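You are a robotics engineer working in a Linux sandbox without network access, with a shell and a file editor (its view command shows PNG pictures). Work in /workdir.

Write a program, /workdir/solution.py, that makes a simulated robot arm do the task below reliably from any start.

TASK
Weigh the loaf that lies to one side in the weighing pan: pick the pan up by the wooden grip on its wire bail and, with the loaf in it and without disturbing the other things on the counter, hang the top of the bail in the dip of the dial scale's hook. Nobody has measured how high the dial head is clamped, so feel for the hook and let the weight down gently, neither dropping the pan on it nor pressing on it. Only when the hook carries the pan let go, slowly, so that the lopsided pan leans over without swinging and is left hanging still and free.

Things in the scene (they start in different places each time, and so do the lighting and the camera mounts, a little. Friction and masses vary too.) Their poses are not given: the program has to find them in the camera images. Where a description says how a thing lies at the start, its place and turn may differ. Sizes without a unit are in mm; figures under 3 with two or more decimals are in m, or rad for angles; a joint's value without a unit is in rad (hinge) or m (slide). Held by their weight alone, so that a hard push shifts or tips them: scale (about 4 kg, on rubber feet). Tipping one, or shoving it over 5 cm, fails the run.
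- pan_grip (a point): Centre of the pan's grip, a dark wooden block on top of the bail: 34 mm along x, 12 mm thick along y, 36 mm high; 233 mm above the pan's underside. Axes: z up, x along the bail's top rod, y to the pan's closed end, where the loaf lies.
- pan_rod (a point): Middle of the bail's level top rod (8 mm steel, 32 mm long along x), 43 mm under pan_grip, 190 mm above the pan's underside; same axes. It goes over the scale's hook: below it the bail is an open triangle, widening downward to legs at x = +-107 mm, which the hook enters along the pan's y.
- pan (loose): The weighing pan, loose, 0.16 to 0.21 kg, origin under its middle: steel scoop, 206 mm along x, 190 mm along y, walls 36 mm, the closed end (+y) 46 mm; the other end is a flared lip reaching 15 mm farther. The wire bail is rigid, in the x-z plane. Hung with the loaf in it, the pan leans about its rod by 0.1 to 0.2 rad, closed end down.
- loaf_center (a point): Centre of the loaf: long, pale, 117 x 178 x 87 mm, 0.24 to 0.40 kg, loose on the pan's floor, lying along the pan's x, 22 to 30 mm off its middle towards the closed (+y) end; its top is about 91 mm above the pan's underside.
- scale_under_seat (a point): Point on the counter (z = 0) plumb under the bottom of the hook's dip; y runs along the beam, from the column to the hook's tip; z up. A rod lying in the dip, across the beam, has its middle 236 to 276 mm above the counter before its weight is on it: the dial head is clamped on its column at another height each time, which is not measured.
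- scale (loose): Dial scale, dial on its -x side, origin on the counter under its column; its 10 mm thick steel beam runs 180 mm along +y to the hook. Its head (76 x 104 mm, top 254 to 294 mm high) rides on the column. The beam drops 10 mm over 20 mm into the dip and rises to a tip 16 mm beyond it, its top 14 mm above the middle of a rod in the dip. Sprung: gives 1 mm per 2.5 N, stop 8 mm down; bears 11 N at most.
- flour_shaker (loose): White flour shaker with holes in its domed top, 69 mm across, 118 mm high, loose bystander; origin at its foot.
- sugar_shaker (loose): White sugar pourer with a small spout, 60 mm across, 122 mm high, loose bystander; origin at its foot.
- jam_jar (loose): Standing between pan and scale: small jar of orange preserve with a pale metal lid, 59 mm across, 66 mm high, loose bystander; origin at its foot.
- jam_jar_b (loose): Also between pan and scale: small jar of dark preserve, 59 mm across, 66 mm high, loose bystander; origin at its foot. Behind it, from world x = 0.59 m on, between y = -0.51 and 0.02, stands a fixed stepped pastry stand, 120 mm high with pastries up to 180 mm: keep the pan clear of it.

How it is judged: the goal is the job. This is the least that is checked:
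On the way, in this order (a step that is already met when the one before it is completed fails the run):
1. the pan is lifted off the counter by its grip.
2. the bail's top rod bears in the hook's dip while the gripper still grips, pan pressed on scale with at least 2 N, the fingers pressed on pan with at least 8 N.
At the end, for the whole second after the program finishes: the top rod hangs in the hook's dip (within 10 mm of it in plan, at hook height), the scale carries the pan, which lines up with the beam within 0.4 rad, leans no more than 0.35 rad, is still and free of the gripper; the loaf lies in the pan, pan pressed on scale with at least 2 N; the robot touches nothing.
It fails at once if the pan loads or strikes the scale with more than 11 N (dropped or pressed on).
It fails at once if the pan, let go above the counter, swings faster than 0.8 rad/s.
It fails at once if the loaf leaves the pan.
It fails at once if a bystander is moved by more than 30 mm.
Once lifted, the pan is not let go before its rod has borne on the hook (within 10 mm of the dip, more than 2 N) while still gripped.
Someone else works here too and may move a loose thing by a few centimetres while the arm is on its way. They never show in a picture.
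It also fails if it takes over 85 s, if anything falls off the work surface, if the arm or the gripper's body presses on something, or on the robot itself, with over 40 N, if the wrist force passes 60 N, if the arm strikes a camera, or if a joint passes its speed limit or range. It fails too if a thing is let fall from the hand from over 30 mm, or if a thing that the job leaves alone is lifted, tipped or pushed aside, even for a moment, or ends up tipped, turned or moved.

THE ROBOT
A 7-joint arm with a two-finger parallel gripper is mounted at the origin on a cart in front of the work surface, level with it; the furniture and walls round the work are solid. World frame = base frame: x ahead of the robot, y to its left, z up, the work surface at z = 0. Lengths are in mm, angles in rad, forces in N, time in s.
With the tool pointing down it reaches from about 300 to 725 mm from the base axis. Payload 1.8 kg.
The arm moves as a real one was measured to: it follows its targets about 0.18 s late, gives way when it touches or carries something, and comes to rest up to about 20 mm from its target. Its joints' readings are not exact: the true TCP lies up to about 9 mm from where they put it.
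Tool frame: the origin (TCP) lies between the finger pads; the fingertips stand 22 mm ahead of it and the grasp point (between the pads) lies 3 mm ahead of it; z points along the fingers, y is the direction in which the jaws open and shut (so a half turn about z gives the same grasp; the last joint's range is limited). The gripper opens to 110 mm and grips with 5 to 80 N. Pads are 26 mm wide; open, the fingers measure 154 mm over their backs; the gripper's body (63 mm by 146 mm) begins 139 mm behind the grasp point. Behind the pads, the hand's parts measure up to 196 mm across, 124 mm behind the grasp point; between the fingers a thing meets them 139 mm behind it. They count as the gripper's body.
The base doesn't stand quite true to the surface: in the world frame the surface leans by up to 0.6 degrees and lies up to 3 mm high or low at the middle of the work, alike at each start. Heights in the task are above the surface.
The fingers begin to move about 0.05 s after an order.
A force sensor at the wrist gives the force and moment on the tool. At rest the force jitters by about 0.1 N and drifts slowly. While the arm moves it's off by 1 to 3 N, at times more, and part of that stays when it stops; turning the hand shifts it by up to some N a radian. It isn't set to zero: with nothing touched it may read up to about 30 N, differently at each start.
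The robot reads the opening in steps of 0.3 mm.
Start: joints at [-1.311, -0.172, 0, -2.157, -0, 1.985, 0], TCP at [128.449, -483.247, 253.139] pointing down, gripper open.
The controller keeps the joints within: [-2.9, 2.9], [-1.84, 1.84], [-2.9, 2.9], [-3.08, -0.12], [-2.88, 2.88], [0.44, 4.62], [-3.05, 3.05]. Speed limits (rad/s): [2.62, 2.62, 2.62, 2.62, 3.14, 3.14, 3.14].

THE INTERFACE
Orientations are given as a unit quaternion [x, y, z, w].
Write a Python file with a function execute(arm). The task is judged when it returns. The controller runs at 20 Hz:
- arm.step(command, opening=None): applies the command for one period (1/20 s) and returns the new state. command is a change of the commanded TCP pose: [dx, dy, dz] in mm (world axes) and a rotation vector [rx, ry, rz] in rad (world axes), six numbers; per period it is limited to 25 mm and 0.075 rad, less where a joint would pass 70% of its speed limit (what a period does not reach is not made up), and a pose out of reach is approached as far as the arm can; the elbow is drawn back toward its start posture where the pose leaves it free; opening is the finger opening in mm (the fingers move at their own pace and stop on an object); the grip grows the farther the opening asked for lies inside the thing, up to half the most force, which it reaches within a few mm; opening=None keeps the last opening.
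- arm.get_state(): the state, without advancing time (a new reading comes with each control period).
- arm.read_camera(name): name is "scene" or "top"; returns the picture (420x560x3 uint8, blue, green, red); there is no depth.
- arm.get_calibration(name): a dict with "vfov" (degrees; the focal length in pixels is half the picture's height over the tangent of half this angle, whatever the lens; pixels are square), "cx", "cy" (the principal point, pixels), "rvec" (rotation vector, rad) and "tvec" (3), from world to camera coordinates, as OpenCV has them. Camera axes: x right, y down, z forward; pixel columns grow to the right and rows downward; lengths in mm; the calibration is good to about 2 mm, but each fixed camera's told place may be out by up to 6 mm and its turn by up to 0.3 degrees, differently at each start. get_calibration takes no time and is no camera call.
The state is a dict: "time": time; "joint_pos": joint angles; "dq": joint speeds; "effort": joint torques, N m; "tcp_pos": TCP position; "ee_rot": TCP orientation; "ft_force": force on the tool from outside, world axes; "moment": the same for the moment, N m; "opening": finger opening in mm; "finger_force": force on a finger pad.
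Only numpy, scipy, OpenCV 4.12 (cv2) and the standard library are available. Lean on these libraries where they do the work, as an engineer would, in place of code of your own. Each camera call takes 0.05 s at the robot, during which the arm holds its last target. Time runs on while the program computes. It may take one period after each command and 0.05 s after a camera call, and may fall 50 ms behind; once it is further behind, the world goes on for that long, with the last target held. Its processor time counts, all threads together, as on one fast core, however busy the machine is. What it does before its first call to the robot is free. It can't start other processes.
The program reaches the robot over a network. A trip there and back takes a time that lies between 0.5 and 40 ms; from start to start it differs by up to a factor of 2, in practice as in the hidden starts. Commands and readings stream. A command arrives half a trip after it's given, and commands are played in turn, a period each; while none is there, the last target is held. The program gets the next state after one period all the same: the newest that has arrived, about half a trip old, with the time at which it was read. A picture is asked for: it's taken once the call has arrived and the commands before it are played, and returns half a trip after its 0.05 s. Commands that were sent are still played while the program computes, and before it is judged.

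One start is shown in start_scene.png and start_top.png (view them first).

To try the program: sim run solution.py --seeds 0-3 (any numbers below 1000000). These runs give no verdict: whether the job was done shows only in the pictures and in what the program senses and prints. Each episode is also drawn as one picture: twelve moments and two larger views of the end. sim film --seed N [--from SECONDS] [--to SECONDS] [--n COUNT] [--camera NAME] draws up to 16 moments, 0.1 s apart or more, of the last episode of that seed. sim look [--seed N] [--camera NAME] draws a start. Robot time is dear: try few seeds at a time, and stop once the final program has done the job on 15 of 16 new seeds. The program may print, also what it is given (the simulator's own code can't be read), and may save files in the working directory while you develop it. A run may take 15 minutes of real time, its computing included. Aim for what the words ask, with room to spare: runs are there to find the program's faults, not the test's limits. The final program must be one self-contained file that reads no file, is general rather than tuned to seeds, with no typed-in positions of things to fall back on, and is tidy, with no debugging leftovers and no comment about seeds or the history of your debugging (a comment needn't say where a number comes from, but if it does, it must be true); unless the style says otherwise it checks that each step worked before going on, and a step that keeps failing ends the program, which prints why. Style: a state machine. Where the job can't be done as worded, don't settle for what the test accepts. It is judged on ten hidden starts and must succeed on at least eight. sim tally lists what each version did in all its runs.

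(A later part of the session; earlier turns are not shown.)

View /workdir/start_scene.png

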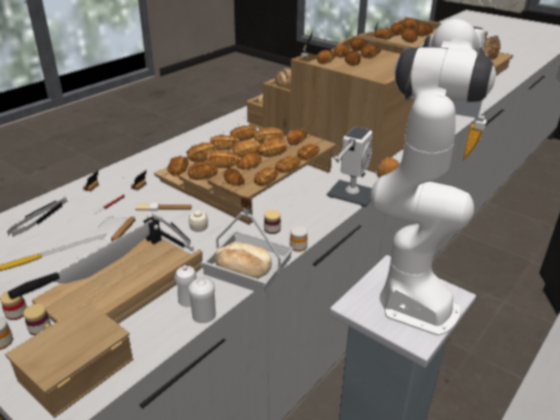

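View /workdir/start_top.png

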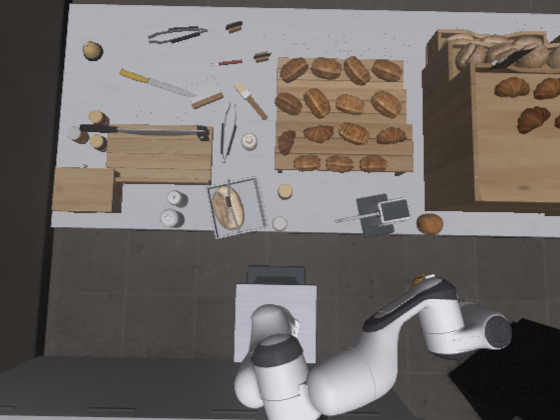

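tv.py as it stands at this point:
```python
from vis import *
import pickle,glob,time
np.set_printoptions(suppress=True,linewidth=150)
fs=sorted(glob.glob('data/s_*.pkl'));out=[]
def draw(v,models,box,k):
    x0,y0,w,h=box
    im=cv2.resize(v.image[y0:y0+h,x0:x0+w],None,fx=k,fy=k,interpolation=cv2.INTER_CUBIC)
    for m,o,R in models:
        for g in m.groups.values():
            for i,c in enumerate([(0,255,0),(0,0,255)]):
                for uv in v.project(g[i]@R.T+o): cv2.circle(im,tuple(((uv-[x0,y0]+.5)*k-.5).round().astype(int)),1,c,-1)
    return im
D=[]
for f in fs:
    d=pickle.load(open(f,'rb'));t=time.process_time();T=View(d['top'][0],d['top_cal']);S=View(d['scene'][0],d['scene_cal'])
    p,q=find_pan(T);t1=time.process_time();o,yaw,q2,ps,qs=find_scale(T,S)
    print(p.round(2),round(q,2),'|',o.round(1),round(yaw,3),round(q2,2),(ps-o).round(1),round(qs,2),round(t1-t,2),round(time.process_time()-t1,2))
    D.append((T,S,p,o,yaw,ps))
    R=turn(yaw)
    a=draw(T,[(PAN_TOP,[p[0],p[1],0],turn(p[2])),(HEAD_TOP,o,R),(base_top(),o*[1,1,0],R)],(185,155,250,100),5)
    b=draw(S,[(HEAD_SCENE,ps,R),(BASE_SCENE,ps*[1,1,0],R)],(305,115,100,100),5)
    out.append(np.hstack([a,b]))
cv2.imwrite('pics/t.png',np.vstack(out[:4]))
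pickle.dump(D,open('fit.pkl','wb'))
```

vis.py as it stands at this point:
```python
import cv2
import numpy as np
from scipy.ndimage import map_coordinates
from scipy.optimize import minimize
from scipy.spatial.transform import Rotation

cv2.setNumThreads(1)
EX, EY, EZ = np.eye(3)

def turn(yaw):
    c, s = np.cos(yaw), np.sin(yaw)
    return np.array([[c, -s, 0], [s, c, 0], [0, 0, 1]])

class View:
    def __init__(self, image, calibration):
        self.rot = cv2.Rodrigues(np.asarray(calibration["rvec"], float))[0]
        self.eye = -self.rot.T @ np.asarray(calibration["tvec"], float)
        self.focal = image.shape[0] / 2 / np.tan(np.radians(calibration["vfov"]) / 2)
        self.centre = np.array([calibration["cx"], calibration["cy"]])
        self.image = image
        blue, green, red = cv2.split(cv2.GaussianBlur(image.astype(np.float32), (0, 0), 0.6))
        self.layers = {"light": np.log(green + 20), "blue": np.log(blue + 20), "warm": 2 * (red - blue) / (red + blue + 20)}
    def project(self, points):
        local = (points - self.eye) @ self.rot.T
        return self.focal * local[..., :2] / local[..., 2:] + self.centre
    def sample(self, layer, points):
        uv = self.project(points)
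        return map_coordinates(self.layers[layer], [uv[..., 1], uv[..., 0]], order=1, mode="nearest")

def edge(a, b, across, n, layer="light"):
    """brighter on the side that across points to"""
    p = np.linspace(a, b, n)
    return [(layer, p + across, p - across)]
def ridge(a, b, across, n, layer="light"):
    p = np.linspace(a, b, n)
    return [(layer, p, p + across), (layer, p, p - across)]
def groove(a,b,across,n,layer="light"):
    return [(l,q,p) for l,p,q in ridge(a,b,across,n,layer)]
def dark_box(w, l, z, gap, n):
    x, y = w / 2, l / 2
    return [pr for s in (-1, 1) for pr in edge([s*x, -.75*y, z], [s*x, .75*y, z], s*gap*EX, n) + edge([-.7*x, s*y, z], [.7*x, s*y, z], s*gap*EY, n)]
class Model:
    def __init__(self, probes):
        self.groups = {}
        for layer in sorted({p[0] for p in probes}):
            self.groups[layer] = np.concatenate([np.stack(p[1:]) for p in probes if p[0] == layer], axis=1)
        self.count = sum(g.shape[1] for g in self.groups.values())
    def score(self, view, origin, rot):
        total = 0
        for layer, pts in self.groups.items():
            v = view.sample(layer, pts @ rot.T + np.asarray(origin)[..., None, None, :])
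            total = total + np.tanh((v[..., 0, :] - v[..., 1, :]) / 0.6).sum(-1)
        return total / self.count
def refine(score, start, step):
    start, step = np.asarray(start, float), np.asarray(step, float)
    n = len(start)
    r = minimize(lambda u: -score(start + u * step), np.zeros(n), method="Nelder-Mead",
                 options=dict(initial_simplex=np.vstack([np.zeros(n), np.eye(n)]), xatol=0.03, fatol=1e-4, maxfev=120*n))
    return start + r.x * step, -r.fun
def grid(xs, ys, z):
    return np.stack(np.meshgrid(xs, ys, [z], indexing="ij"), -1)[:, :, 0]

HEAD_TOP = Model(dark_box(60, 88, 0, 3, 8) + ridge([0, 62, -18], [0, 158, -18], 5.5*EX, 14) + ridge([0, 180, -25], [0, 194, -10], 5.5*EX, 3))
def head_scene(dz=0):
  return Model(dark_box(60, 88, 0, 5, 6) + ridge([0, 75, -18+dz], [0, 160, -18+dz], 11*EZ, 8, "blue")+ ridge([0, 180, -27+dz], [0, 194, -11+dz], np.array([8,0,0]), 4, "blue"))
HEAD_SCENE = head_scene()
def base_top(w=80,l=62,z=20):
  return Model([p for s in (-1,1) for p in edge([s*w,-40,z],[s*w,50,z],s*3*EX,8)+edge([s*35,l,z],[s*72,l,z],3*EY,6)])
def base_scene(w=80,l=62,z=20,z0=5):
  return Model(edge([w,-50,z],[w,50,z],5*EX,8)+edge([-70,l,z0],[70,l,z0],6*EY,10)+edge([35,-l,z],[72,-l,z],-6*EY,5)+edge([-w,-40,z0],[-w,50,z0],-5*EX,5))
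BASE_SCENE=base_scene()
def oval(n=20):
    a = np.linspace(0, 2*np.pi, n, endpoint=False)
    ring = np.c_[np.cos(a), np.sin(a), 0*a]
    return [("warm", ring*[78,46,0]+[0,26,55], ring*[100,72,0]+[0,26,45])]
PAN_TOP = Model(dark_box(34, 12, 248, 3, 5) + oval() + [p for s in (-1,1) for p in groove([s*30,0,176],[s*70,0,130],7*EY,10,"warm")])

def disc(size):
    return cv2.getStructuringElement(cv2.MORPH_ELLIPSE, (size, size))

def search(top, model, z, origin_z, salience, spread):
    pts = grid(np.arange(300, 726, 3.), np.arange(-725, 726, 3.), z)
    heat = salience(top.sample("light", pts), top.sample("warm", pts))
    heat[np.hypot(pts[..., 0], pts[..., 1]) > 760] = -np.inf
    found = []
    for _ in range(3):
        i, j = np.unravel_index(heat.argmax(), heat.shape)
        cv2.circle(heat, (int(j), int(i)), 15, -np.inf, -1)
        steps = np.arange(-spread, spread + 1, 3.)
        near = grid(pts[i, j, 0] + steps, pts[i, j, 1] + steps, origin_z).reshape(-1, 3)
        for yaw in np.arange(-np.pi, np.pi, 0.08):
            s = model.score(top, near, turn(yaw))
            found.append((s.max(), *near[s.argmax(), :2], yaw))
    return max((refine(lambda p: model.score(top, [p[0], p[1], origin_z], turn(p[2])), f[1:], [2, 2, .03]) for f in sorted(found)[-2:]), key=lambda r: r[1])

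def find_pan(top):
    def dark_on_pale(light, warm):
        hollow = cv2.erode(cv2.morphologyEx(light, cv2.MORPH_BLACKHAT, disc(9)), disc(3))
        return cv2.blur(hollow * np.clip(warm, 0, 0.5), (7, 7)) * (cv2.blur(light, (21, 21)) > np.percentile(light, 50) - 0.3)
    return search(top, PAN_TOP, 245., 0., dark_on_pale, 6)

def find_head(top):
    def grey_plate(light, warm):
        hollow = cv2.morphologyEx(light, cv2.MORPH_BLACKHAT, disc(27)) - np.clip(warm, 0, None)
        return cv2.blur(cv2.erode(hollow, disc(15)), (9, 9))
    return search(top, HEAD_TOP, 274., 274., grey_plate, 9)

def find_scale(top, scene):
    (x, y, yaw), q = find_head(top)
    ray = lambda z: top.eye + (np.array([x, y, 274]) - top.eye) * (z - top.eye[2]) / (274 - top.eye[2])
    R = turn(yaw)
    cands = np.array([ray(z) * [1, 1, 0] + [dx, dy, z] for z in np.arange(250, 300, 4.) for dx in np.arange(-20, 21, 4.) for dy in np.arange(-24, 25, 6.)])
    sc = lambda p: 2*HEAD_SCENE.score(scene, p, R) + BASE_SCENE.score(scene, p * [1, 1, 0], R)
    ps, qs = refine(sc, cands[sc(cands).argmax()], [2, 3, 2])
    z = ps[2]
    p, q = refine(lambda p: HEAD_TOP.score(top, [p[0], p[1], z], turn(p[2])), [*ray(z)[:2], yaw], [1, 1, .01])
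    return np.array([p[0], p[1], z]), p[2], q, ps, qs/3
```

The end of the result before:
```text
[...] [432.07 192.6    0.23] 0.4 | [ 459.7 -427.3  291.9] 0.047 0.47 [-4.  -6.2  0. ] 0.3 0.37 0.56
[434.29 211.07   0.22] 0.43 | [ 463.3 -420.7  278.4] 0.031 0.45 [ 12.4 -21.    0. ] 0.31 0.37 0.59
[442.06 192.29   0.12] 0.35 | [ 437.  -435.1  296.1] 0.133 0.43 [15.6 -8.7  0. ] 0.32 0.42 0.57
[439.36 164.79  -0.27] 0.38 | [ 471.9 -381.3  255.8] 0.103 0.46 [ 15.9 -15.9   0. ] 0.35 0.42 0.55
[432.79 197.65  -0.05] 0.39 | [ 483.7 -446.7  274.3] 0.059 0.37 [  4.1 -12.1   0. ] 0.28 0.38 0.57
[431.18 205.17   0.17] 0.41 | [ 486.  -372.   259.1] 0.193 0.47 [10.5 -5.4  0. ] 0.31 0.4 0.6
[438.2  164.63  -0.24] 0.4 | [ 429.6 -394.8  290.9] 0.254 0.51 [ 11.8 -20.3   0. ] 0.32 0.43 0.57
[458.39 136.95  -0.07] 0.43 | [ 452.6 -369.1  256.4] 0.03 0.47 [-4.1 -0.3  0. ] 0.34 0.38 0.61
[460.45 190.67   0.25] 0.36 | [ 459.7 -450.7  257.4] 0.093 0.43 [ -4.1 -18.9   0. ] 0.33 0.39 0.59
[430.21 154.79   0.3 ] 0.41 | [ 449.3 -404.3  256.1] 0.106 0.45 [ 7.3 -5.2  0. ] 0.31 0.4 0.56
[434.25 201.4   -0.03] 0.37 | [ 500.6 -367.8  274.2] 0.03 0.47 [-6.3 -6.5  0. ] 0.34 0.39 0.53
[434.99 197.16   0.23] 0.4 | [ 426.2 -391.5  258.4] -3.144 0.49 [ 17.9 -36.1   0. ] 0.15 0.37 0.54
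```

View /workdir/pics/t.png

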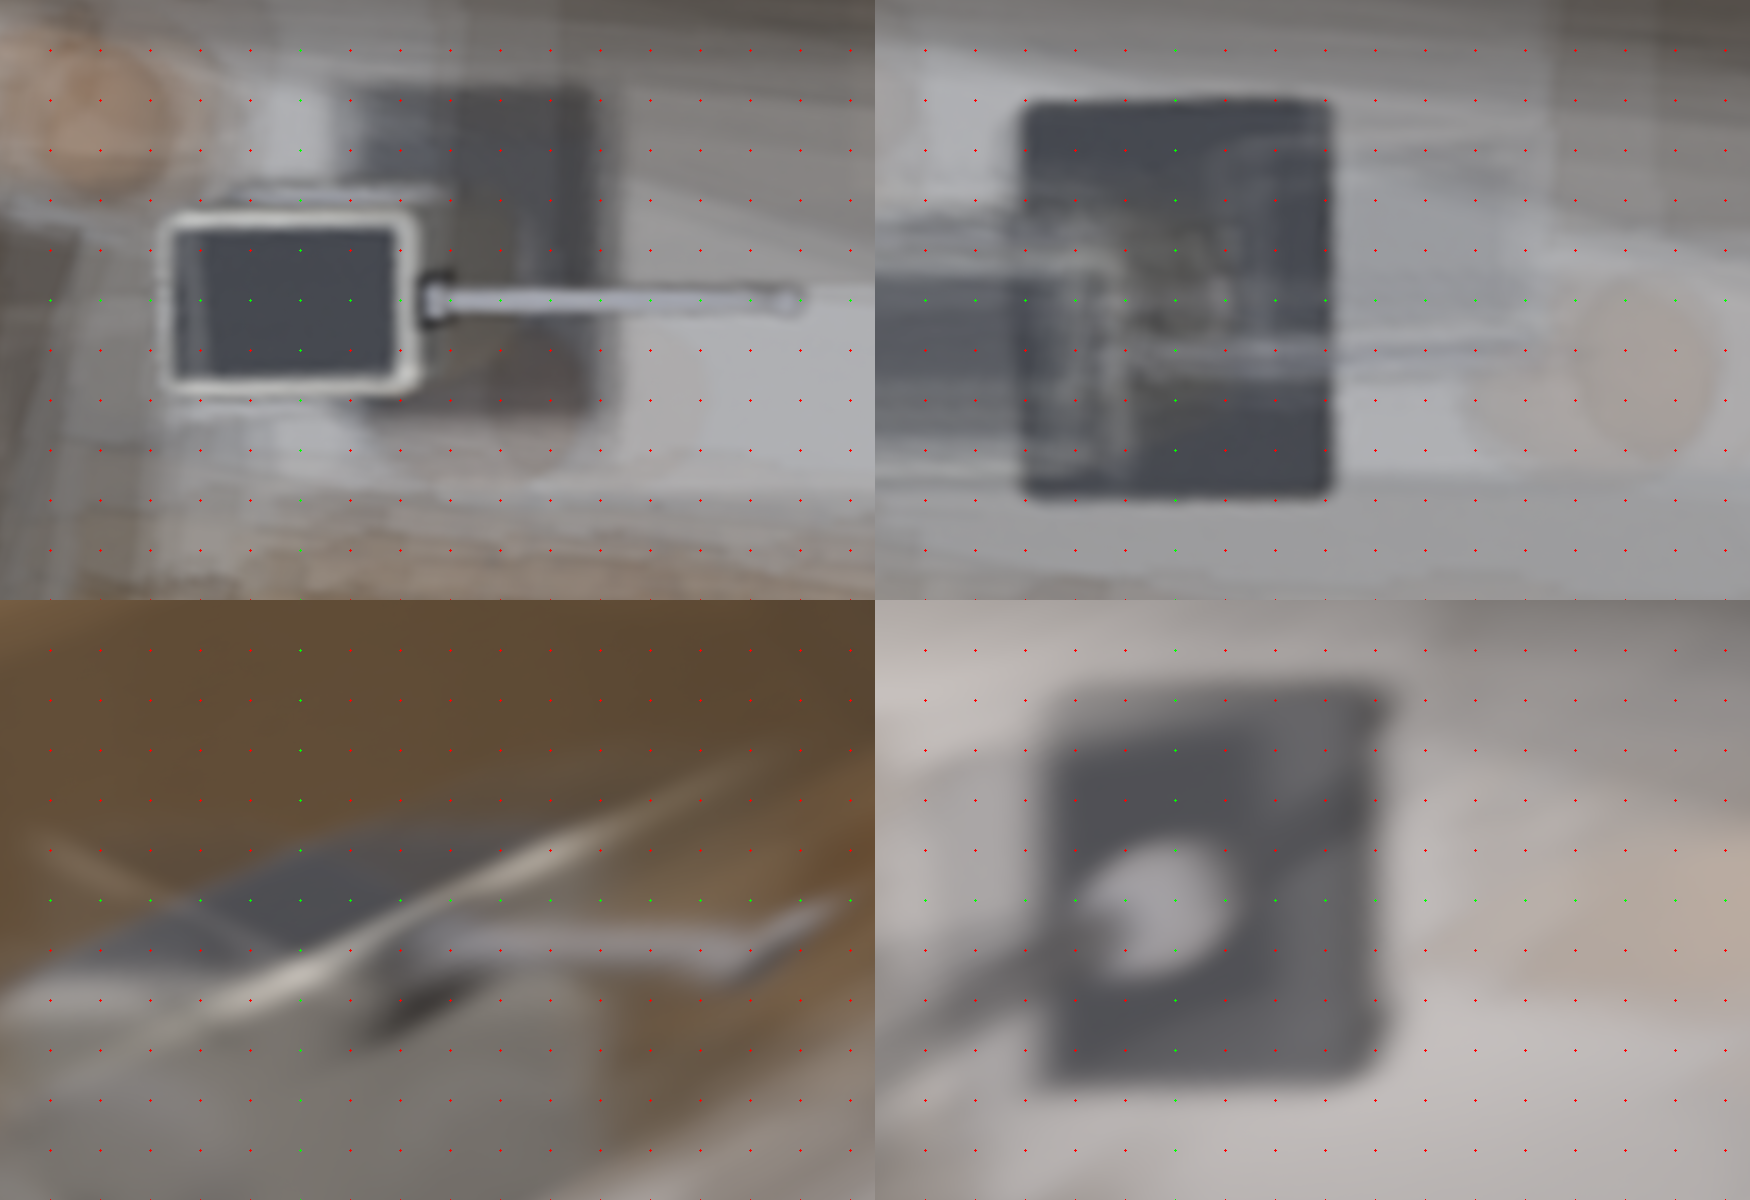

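```bash
cd /workdir; python3 - <<'E'
s=open('vis.py').read()
b=s.index('def find_scale')
s=s[:b]+'''BASE_TOP=base_top()
def find_scale(top, scene):
    (x, y, yaw), q = find_head(top)
    ray = lambda z: top.eye + np.multiply.outer((z - top.eye[2]) / (274 - top.eye[2]), np.array([x, y, 274]) - top.eye)
    heads = ray(np.arange(250, 300, 4.))
    yaw = max((yaw, yaw + np.pi), key=lambda a: HEAD_TOP.score(top, ray(274.), turn(a)) + BASE_TOP.score(top, heads * [1, 1, 0], turn(a)).max())
    yaw = (yaw + np.pi) % (2*np.pi) - np.pi
    R = turn(yaw)
    cands = (heads[:, None] + grid(np.arange(-24, 25, 4.), np.arange(-30, 31, 6.), 0.).reshape(-1, 3)).reshape(-1, 3)
    sc = lambda p: 2*HEAD_SCENE.score(scene, p, R) + BASE_SCENE.score(scene, p * [1, 1, 0], R)
    ps, qs = refine(sc, cands[sc(cands).argmax()], [2, 3, 2])
    z = ps[2]
    p, q = refine(lambda p: HEAD_TOP.score(top, [p[0], p[1], z], turn(p[2])), [*ray(z)[:2], yaw], [1, 1, .01])
    return np.array([p[0], p[1], z]), p[2], q, ps, qs/3
'''
open('vis.py','w').write(s)
E
python3 tv.py
cat > e1b.py <<'E'

import pickle,time
np.set_printoptions(suppress=True,precision=2,linewidth=150)
def down(yaw): return Rotation.from_matrix(turn(yaw)@np.diag([1,-1,-1]))
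class Rb:
    def __init__(s,arm):
        s.arm=arm;s.s=arm.get_state();s.p=s.s['tcp_pos'].copy();s.r=Rotation.from_quat(s.s['ee_rot']);s.log=[];s.pics=[];s.tag=''
    def step(s,p=None,r=None,o=None):
        p=s.p if p is None else p; r=s.r if r is None else r
        s.s=s.arm.step(np.r_[p-s.p,(r*s.r.inv()).as_rotvec()],o);s.p=np.array(p,float);s.r=r
        s.log.append(dict(s.s,cp=s.p.copy(),cr=r.as_quat(),tag=s.tag))
    def move(s,p,r=None,T=2,o=None):
        p0,r0=s.p,s.r;rv=np.zeros(3) if r is None else (r*r0.inv()).as_rotvec();n=int(T*20)
        for i in range(1,n+1):
            u=i/n;u=u**3*(10-15*u+6*u*u);s.step(p0+(p-p0)*u,Rotation.from_rotvec(rv*u)*r0,o)
    def wait(s,T,o=None):
        for i in range(int(T*20)): s.step(o=o)
    def servo(s,p,r,T):
        for i in range(int(T*20)):
            s.step(s.p+.1*(p-s.s['tcp_pos']),Rotation.from_rotvec(.1*(r*Rotation.from_quat(s.s['ee_rot']).inv()).as_rotvec())*s.r)
        print(s.tag,'servo',s.s['time'],s.s['tcp_pos']-p,s.p-p,(r*Rotation.from_quat(s.s['ee_rot']).inv()).as_rotvec()*1000)
    def look(s):
        v=[View(s.arm.read_camera(n),s.arm.get_calibration(n)) for n in('top','scene')]
        s.pics.append((s.tag,s.s,[(x.image,s.arm.get_calibration(n)) for x,n in zip(v,('top','scene'))]));return v
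def execute(arm):
    b=Rb(arm)
    try: run(b)
    finally: pickle.dump((b.log,b.pics),open('/workdir/data/e_%d.pkl'%time.time_ns(),'wb'))
def run(b):
    T,S=b.look();p,q=find_pan(T);o,yaw,*_=find_scale(T,S);print(p,o,yaw)
    b.tag='go';b.move(np.array([330,-300,400.]),down(-.7),2,50);b.look()
    b.move(np.array([p[0],p[1],320.]),down(p[2]),3);b.wait(1);print(b.s['tcp_pos']-b.p)
    b.tag='hover';b.servo(np.array([p[0],p[1],320.]),down(p[2]),2);b.look()
    b.tag='desc';b.move(b.p-[0,0,77],None,2);b.wait(.5);b.servo(np.array([p[0],p[1],243.]),down(p[2]),2);b.look();b.wait(1)
    b.tag='close'
    for x in np.arange(50,0,-.6): b.step(o=x)
    b.wait(1);b.look()
    b.tag='lift';b.move(b.p+[0,0,130],None,3);b.wait(1.5);b.look()
    dip=o+turn(yaw)@[0,180,-18];pre=dip+turn(yaw)@[0,70,53+45]
    b.tag='carry';b.move(pre,down(yaw),4);b.wait(.5);b.servo(pre,down(yaw),2);b.look();b.wait(1)
    b.tag='thread';g=dip+[0,0,53+40];b.move(b.p+g-pre,None,3);b.servo(g,down(yaw),2);b.look();b.wait(1)
    b.tag='lower';f0=np.mean([l['ft_force'] for l in b.log[-10:]],0)
    for i in range(300):
        b.step(b.p-[0,0,.25])
        if b.s['ft_force'][2]-f0[2]>4.5:break
    b.tag='rest';b.wait(2);b.look()
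    b.tag='open'
    for x in np.arange(8,40,.2): b.step(o=x)
    b.wait(2);b.look();b.tag='up';b.move(b.p+[0,0,80],None,2);b.wait(1);b.look()
E
cat vis.py e1b.py > e1.py; sim run e1.py --seeds 0-1
```

```text
[438.61 167.85   0.15] 0.37 | [ 425.2 -452.   248.2] -3.076 0.43 [ 21.5 -23.5   0. ] 0.1 0.44 0.61
[438.94 177.1    0.08] 0.44 | [ 435.1 -398.4  253.1] 0.29 0.42 [ 8.4 -5.6  0. ] 0.26 0.41 0.6
[452.09 143.1   -0.14] 0.4 | [ 432.8 -441.7  269.2] 3.133 0.5 [-1.   3.4  0. ] 0.17 0.42 0.64
[436.36 189.78  -0.04] 0.4 | [ 431.5 -413.8  267.6] 0.296 0.44 [-12.9  -0.4   0. ] 0.25 0.42 0.61
[432.07 192.6    0.23] 0.4 | [ 459.7 -427.3  291.9] 0.047 0.47 [-4.  -6.2  0. ] 0.3 0.41 0.64
[434.29 211.07   0.22] 0.43 | [ 463.3 -420.7  278.4] 0.031 0.45 [ 12.4 -21.    0. ] 0.31 0.41 0.58
[442.06 192.29   0.12] 0.35 | [ 437.  -435.1  296.1] 0.133 0.43 [15.6 -8.7  0. ] 0.32 0.37 0.56
[439.36 164.79  -0.27] 0.38 | [ 471.9 -381.3  255.8] 0.103 0.46 [ 15.9 -15.9   0. ] 0.35 0.41 0.57
[432.79 197.65  -0.05] 0.39 | [ 483.7 -446.7  274.3] 0.059 0.37 [  4.1 -12.1   0. ] 0.28 0.37 0.58
[431.18 205.17   0.17] 0.41 | [ 486.  -372.   259.1] 0.193 0.47 [10.5 -5.4  0. ] 0.31 0.38 0.57
[438.2  164.63  -0.24] 0.4 | [ 429.6 -394.8  290.9] 0.254 0.51 [ 11.8 -20.3   0. ] 0.32 0.4 0.6
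[458.39 136.95  -0.07] 0.43 | [ 452.6 -369.1  256.4] 0.03 0.47 [-4.1 -0.3  0. ] 0.34 0.38 0.58
[460.45 190.67   0.25] 0.36 | [ 459.7 -450.7  257.4] 0.093 0.43 [ -4.1 -18.9   0. ] 0.33 0.39 0.61
[430.21 154.79   0.3 ] 0.41 | [ 449.3 -404.3  256.1] 0.106 0.45 [ 7.3 -5.2  0. ] 0.31 0.42 0.61
[434.25 201.4   -0.03] 0.37 | [ 500.6 -367.8  274.2] 0.03 0.47 [-6.3 -6.5  0. ] 0.34 0.39 0.59
[434.99 197.16   0.23] 0.4 | [ 426.2 -391.5  258.4] 3.139 0.49 [ 17.9 -36.2   0. ] 0.15 0.38 0.64
seed 0: ran (65.23 s, 0.22 s of it while the program computed)
  peaks (forces smoothed over 0.04 s; joint_speed as a share of its limit): {'wrist_N': 6.29, 'joint_speed': 0.18}
  printed:
    [436.36 189.82  -0.04] [ 431.44 -413.73  267.8 ] 0.2961886036335259
    [-6.08 -2.31 -1.96]
    hover servo 8.525 [0.21 0.12 0.31] [6.15 2.34 2.06] [-0.05 -0.14 -0.12]
    desc servo 13.1917 [-0.44 -0.27  0.22] [-2.22 -1.41  1.27] [0.04 0.59 0.11]
    carry servo 30.8833 [0.04 0.05 1.16] [ 7.52 -0.18 13.39] [ 0.89  3.4  -0.05]
    thread servo 37.05 [ 0.08 -0.04  0.05] [ 9.27 -2.47 13.49] [-0.11 -0.08  0.03]
seed 1: ran (61.78 s, 0.19 s of it while the program computed)
  peaks (forces smoothed over 0.04 s; joint_speed as a share of its limit): {'wrist_N': 4.72, 'joint_speed': 0.18}
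  printed:
    [438.91 177.09   0.08] [ 435.19 -398.46  253.09] 0.2909848252981718
    [-6.14 -2.   -1.94]
    hover servo 8.5 [0.17 0.09 0.25] [6.24 2.07 2.08] [-0.03 -0.24 -0.01]
    desc servo 13.1583 [-0.47 -0.25  0.16] [-2.16 -1.38  1.21] [0.11 0.35 0.1 ]
    carry servo 30.8333 [ 0.69 -0.23 -0.29] [2.59 2.54 6.87] [-1.12 -1.67 -0.09]
    thread servo 36.9917 [ 0.98 -0.62 -0.41] [ 0.16  3.1  12.7 ] [ 0.03 -0.17  0.07]
seed 0 drawn, picture: /workdir/pics/film_18_0.png
seed 1 drawn, picture: /workdir/pics/film_18_1.png
2 run
```

```bash
cd /workdir; cat > pl.py <<'E'
import pickle,glob,sys,numpy as np,cv2
from scipy.spatial.transform import Rotation as Ro
def plot(t,Y,name,tags,W=1800,H=230):
    im=np.full((H,W,3),255,'u1');Y=np.asarray(Y,float).reshape(len(t),-1);lo,hi=Y.min(),Y.max()+1e-9
    X=(t-t[0])/(t[-1]-t[0])*(W-60)+55;yy=lambda v:H-8-(v-lo)/(hi-lo)*(H-16)
    st=10**np.floor(np.log10((hi-lo)/3));st*=5 if (hi-lo)/st>20 else 2 if (hi-lo)/st>10 else 1
    for v in np.arange(np.ceil(lo/st)*st,hi,st):
        cv2.line(im,(50,int(yy(v))),(W,int(yy(v))),(225,)*3);cv2.putText(im,'%.3g'%round(v,6),(0,int(yy(v))+4),0,.4,0)
    for i in range(len(t)):
        if i==0 or tags[i]!=tags[i-1]: cv2.line(im,(int(X[i]),0),(int(X[i]),H),(170,)*3);cv2.putText(im,'%s %.0f'%(tags[i],t[i]),(int(X[i]),H-2-10*(i%3)),0,.4,0)
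    for k in range(Y.shape[1]): cv2.polylines(im,[np.c_[X,yy(Y[:,k])].astype('i4')],False,[(0,0,255),(0,160,0),(255,0,0),(0,0,0)][k%4],1,cv2.LINE_AA)
    cv2.putText(im,name,(60,14),0,.55,0);return im
def show(f,t0=0,t1=99):
    log,pics=pickle.load(open(f,'rb'));log=[l for l in log if t0<=l['time']<=t1];g=lambda k:np.array([l[k] for l in log]);t=g('time');tg=g('tag')
    re=(Ro.from_quat(g('ee_rot'))*Ro.from_quat(g('cr')).inv()).as_rotvec()
    P=g('tcp_pos')
    return np.vstack([plot(t,y,n,tg) for n,y in [('pos',P-P[-1]),('pos-cmd',np.clip(P-g('cp'),-20,20)),('rot-cmd',np.clip(re,-.05,.05)),('F',g('ft_force')-g('ft_force')[0]),('M',g('moment')-g('moment')[0]),('open,ff',np.c_[np.minimum(g('opening'),50),g('finger_force')])]])
if __name__=='__main__':
    f=sorted(glob.glob('data/e_*.pkl'))[int(sys.argv[1])];cv2.imwrite(sys.argv[2],show(f,*map(float,sys.argv[3:])))
E
python3 pl.py 0 pics/a.png; python3 pl.py 1 pics/b.png; python3 - <<'E'
import pickle,glob,cv2,numpy as np
log,pics=pickle.load(open(sorted(glob.glob('/workdir/data/e_*.pkl'))[1],'rb'))
print([p[0] for p in pics])
r=[np.vstack([cv2.resize(p[2][1][0][70:290,190:410],None,fx=2.2,fy=2.2,interpolation=cv2.INTER_CUBIC),cv2.resize(p[2][0][0][130:280,190:432],None,fx=2,fy=2,interpolation=cv2.INTER_CUBIC)]) for p in pics]
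cv2.imwrite('/workdir/pics/s.png',np.vstack([np.hstack([r[i] for i in (1,2,3,5)]),np.hstack([r[i] for i in (6,7,8,10)])]))
E
```

View /workdir/pics/film_18_0.png

View /workdir/pics/a.png

View /workdir/pics/b.png

View /workdir/pics/s.png

```text
['', 'go', 'hover', 'desc', 'close', 'lift', 'carry', 'thread', 'rest', 'open', 'up']
```

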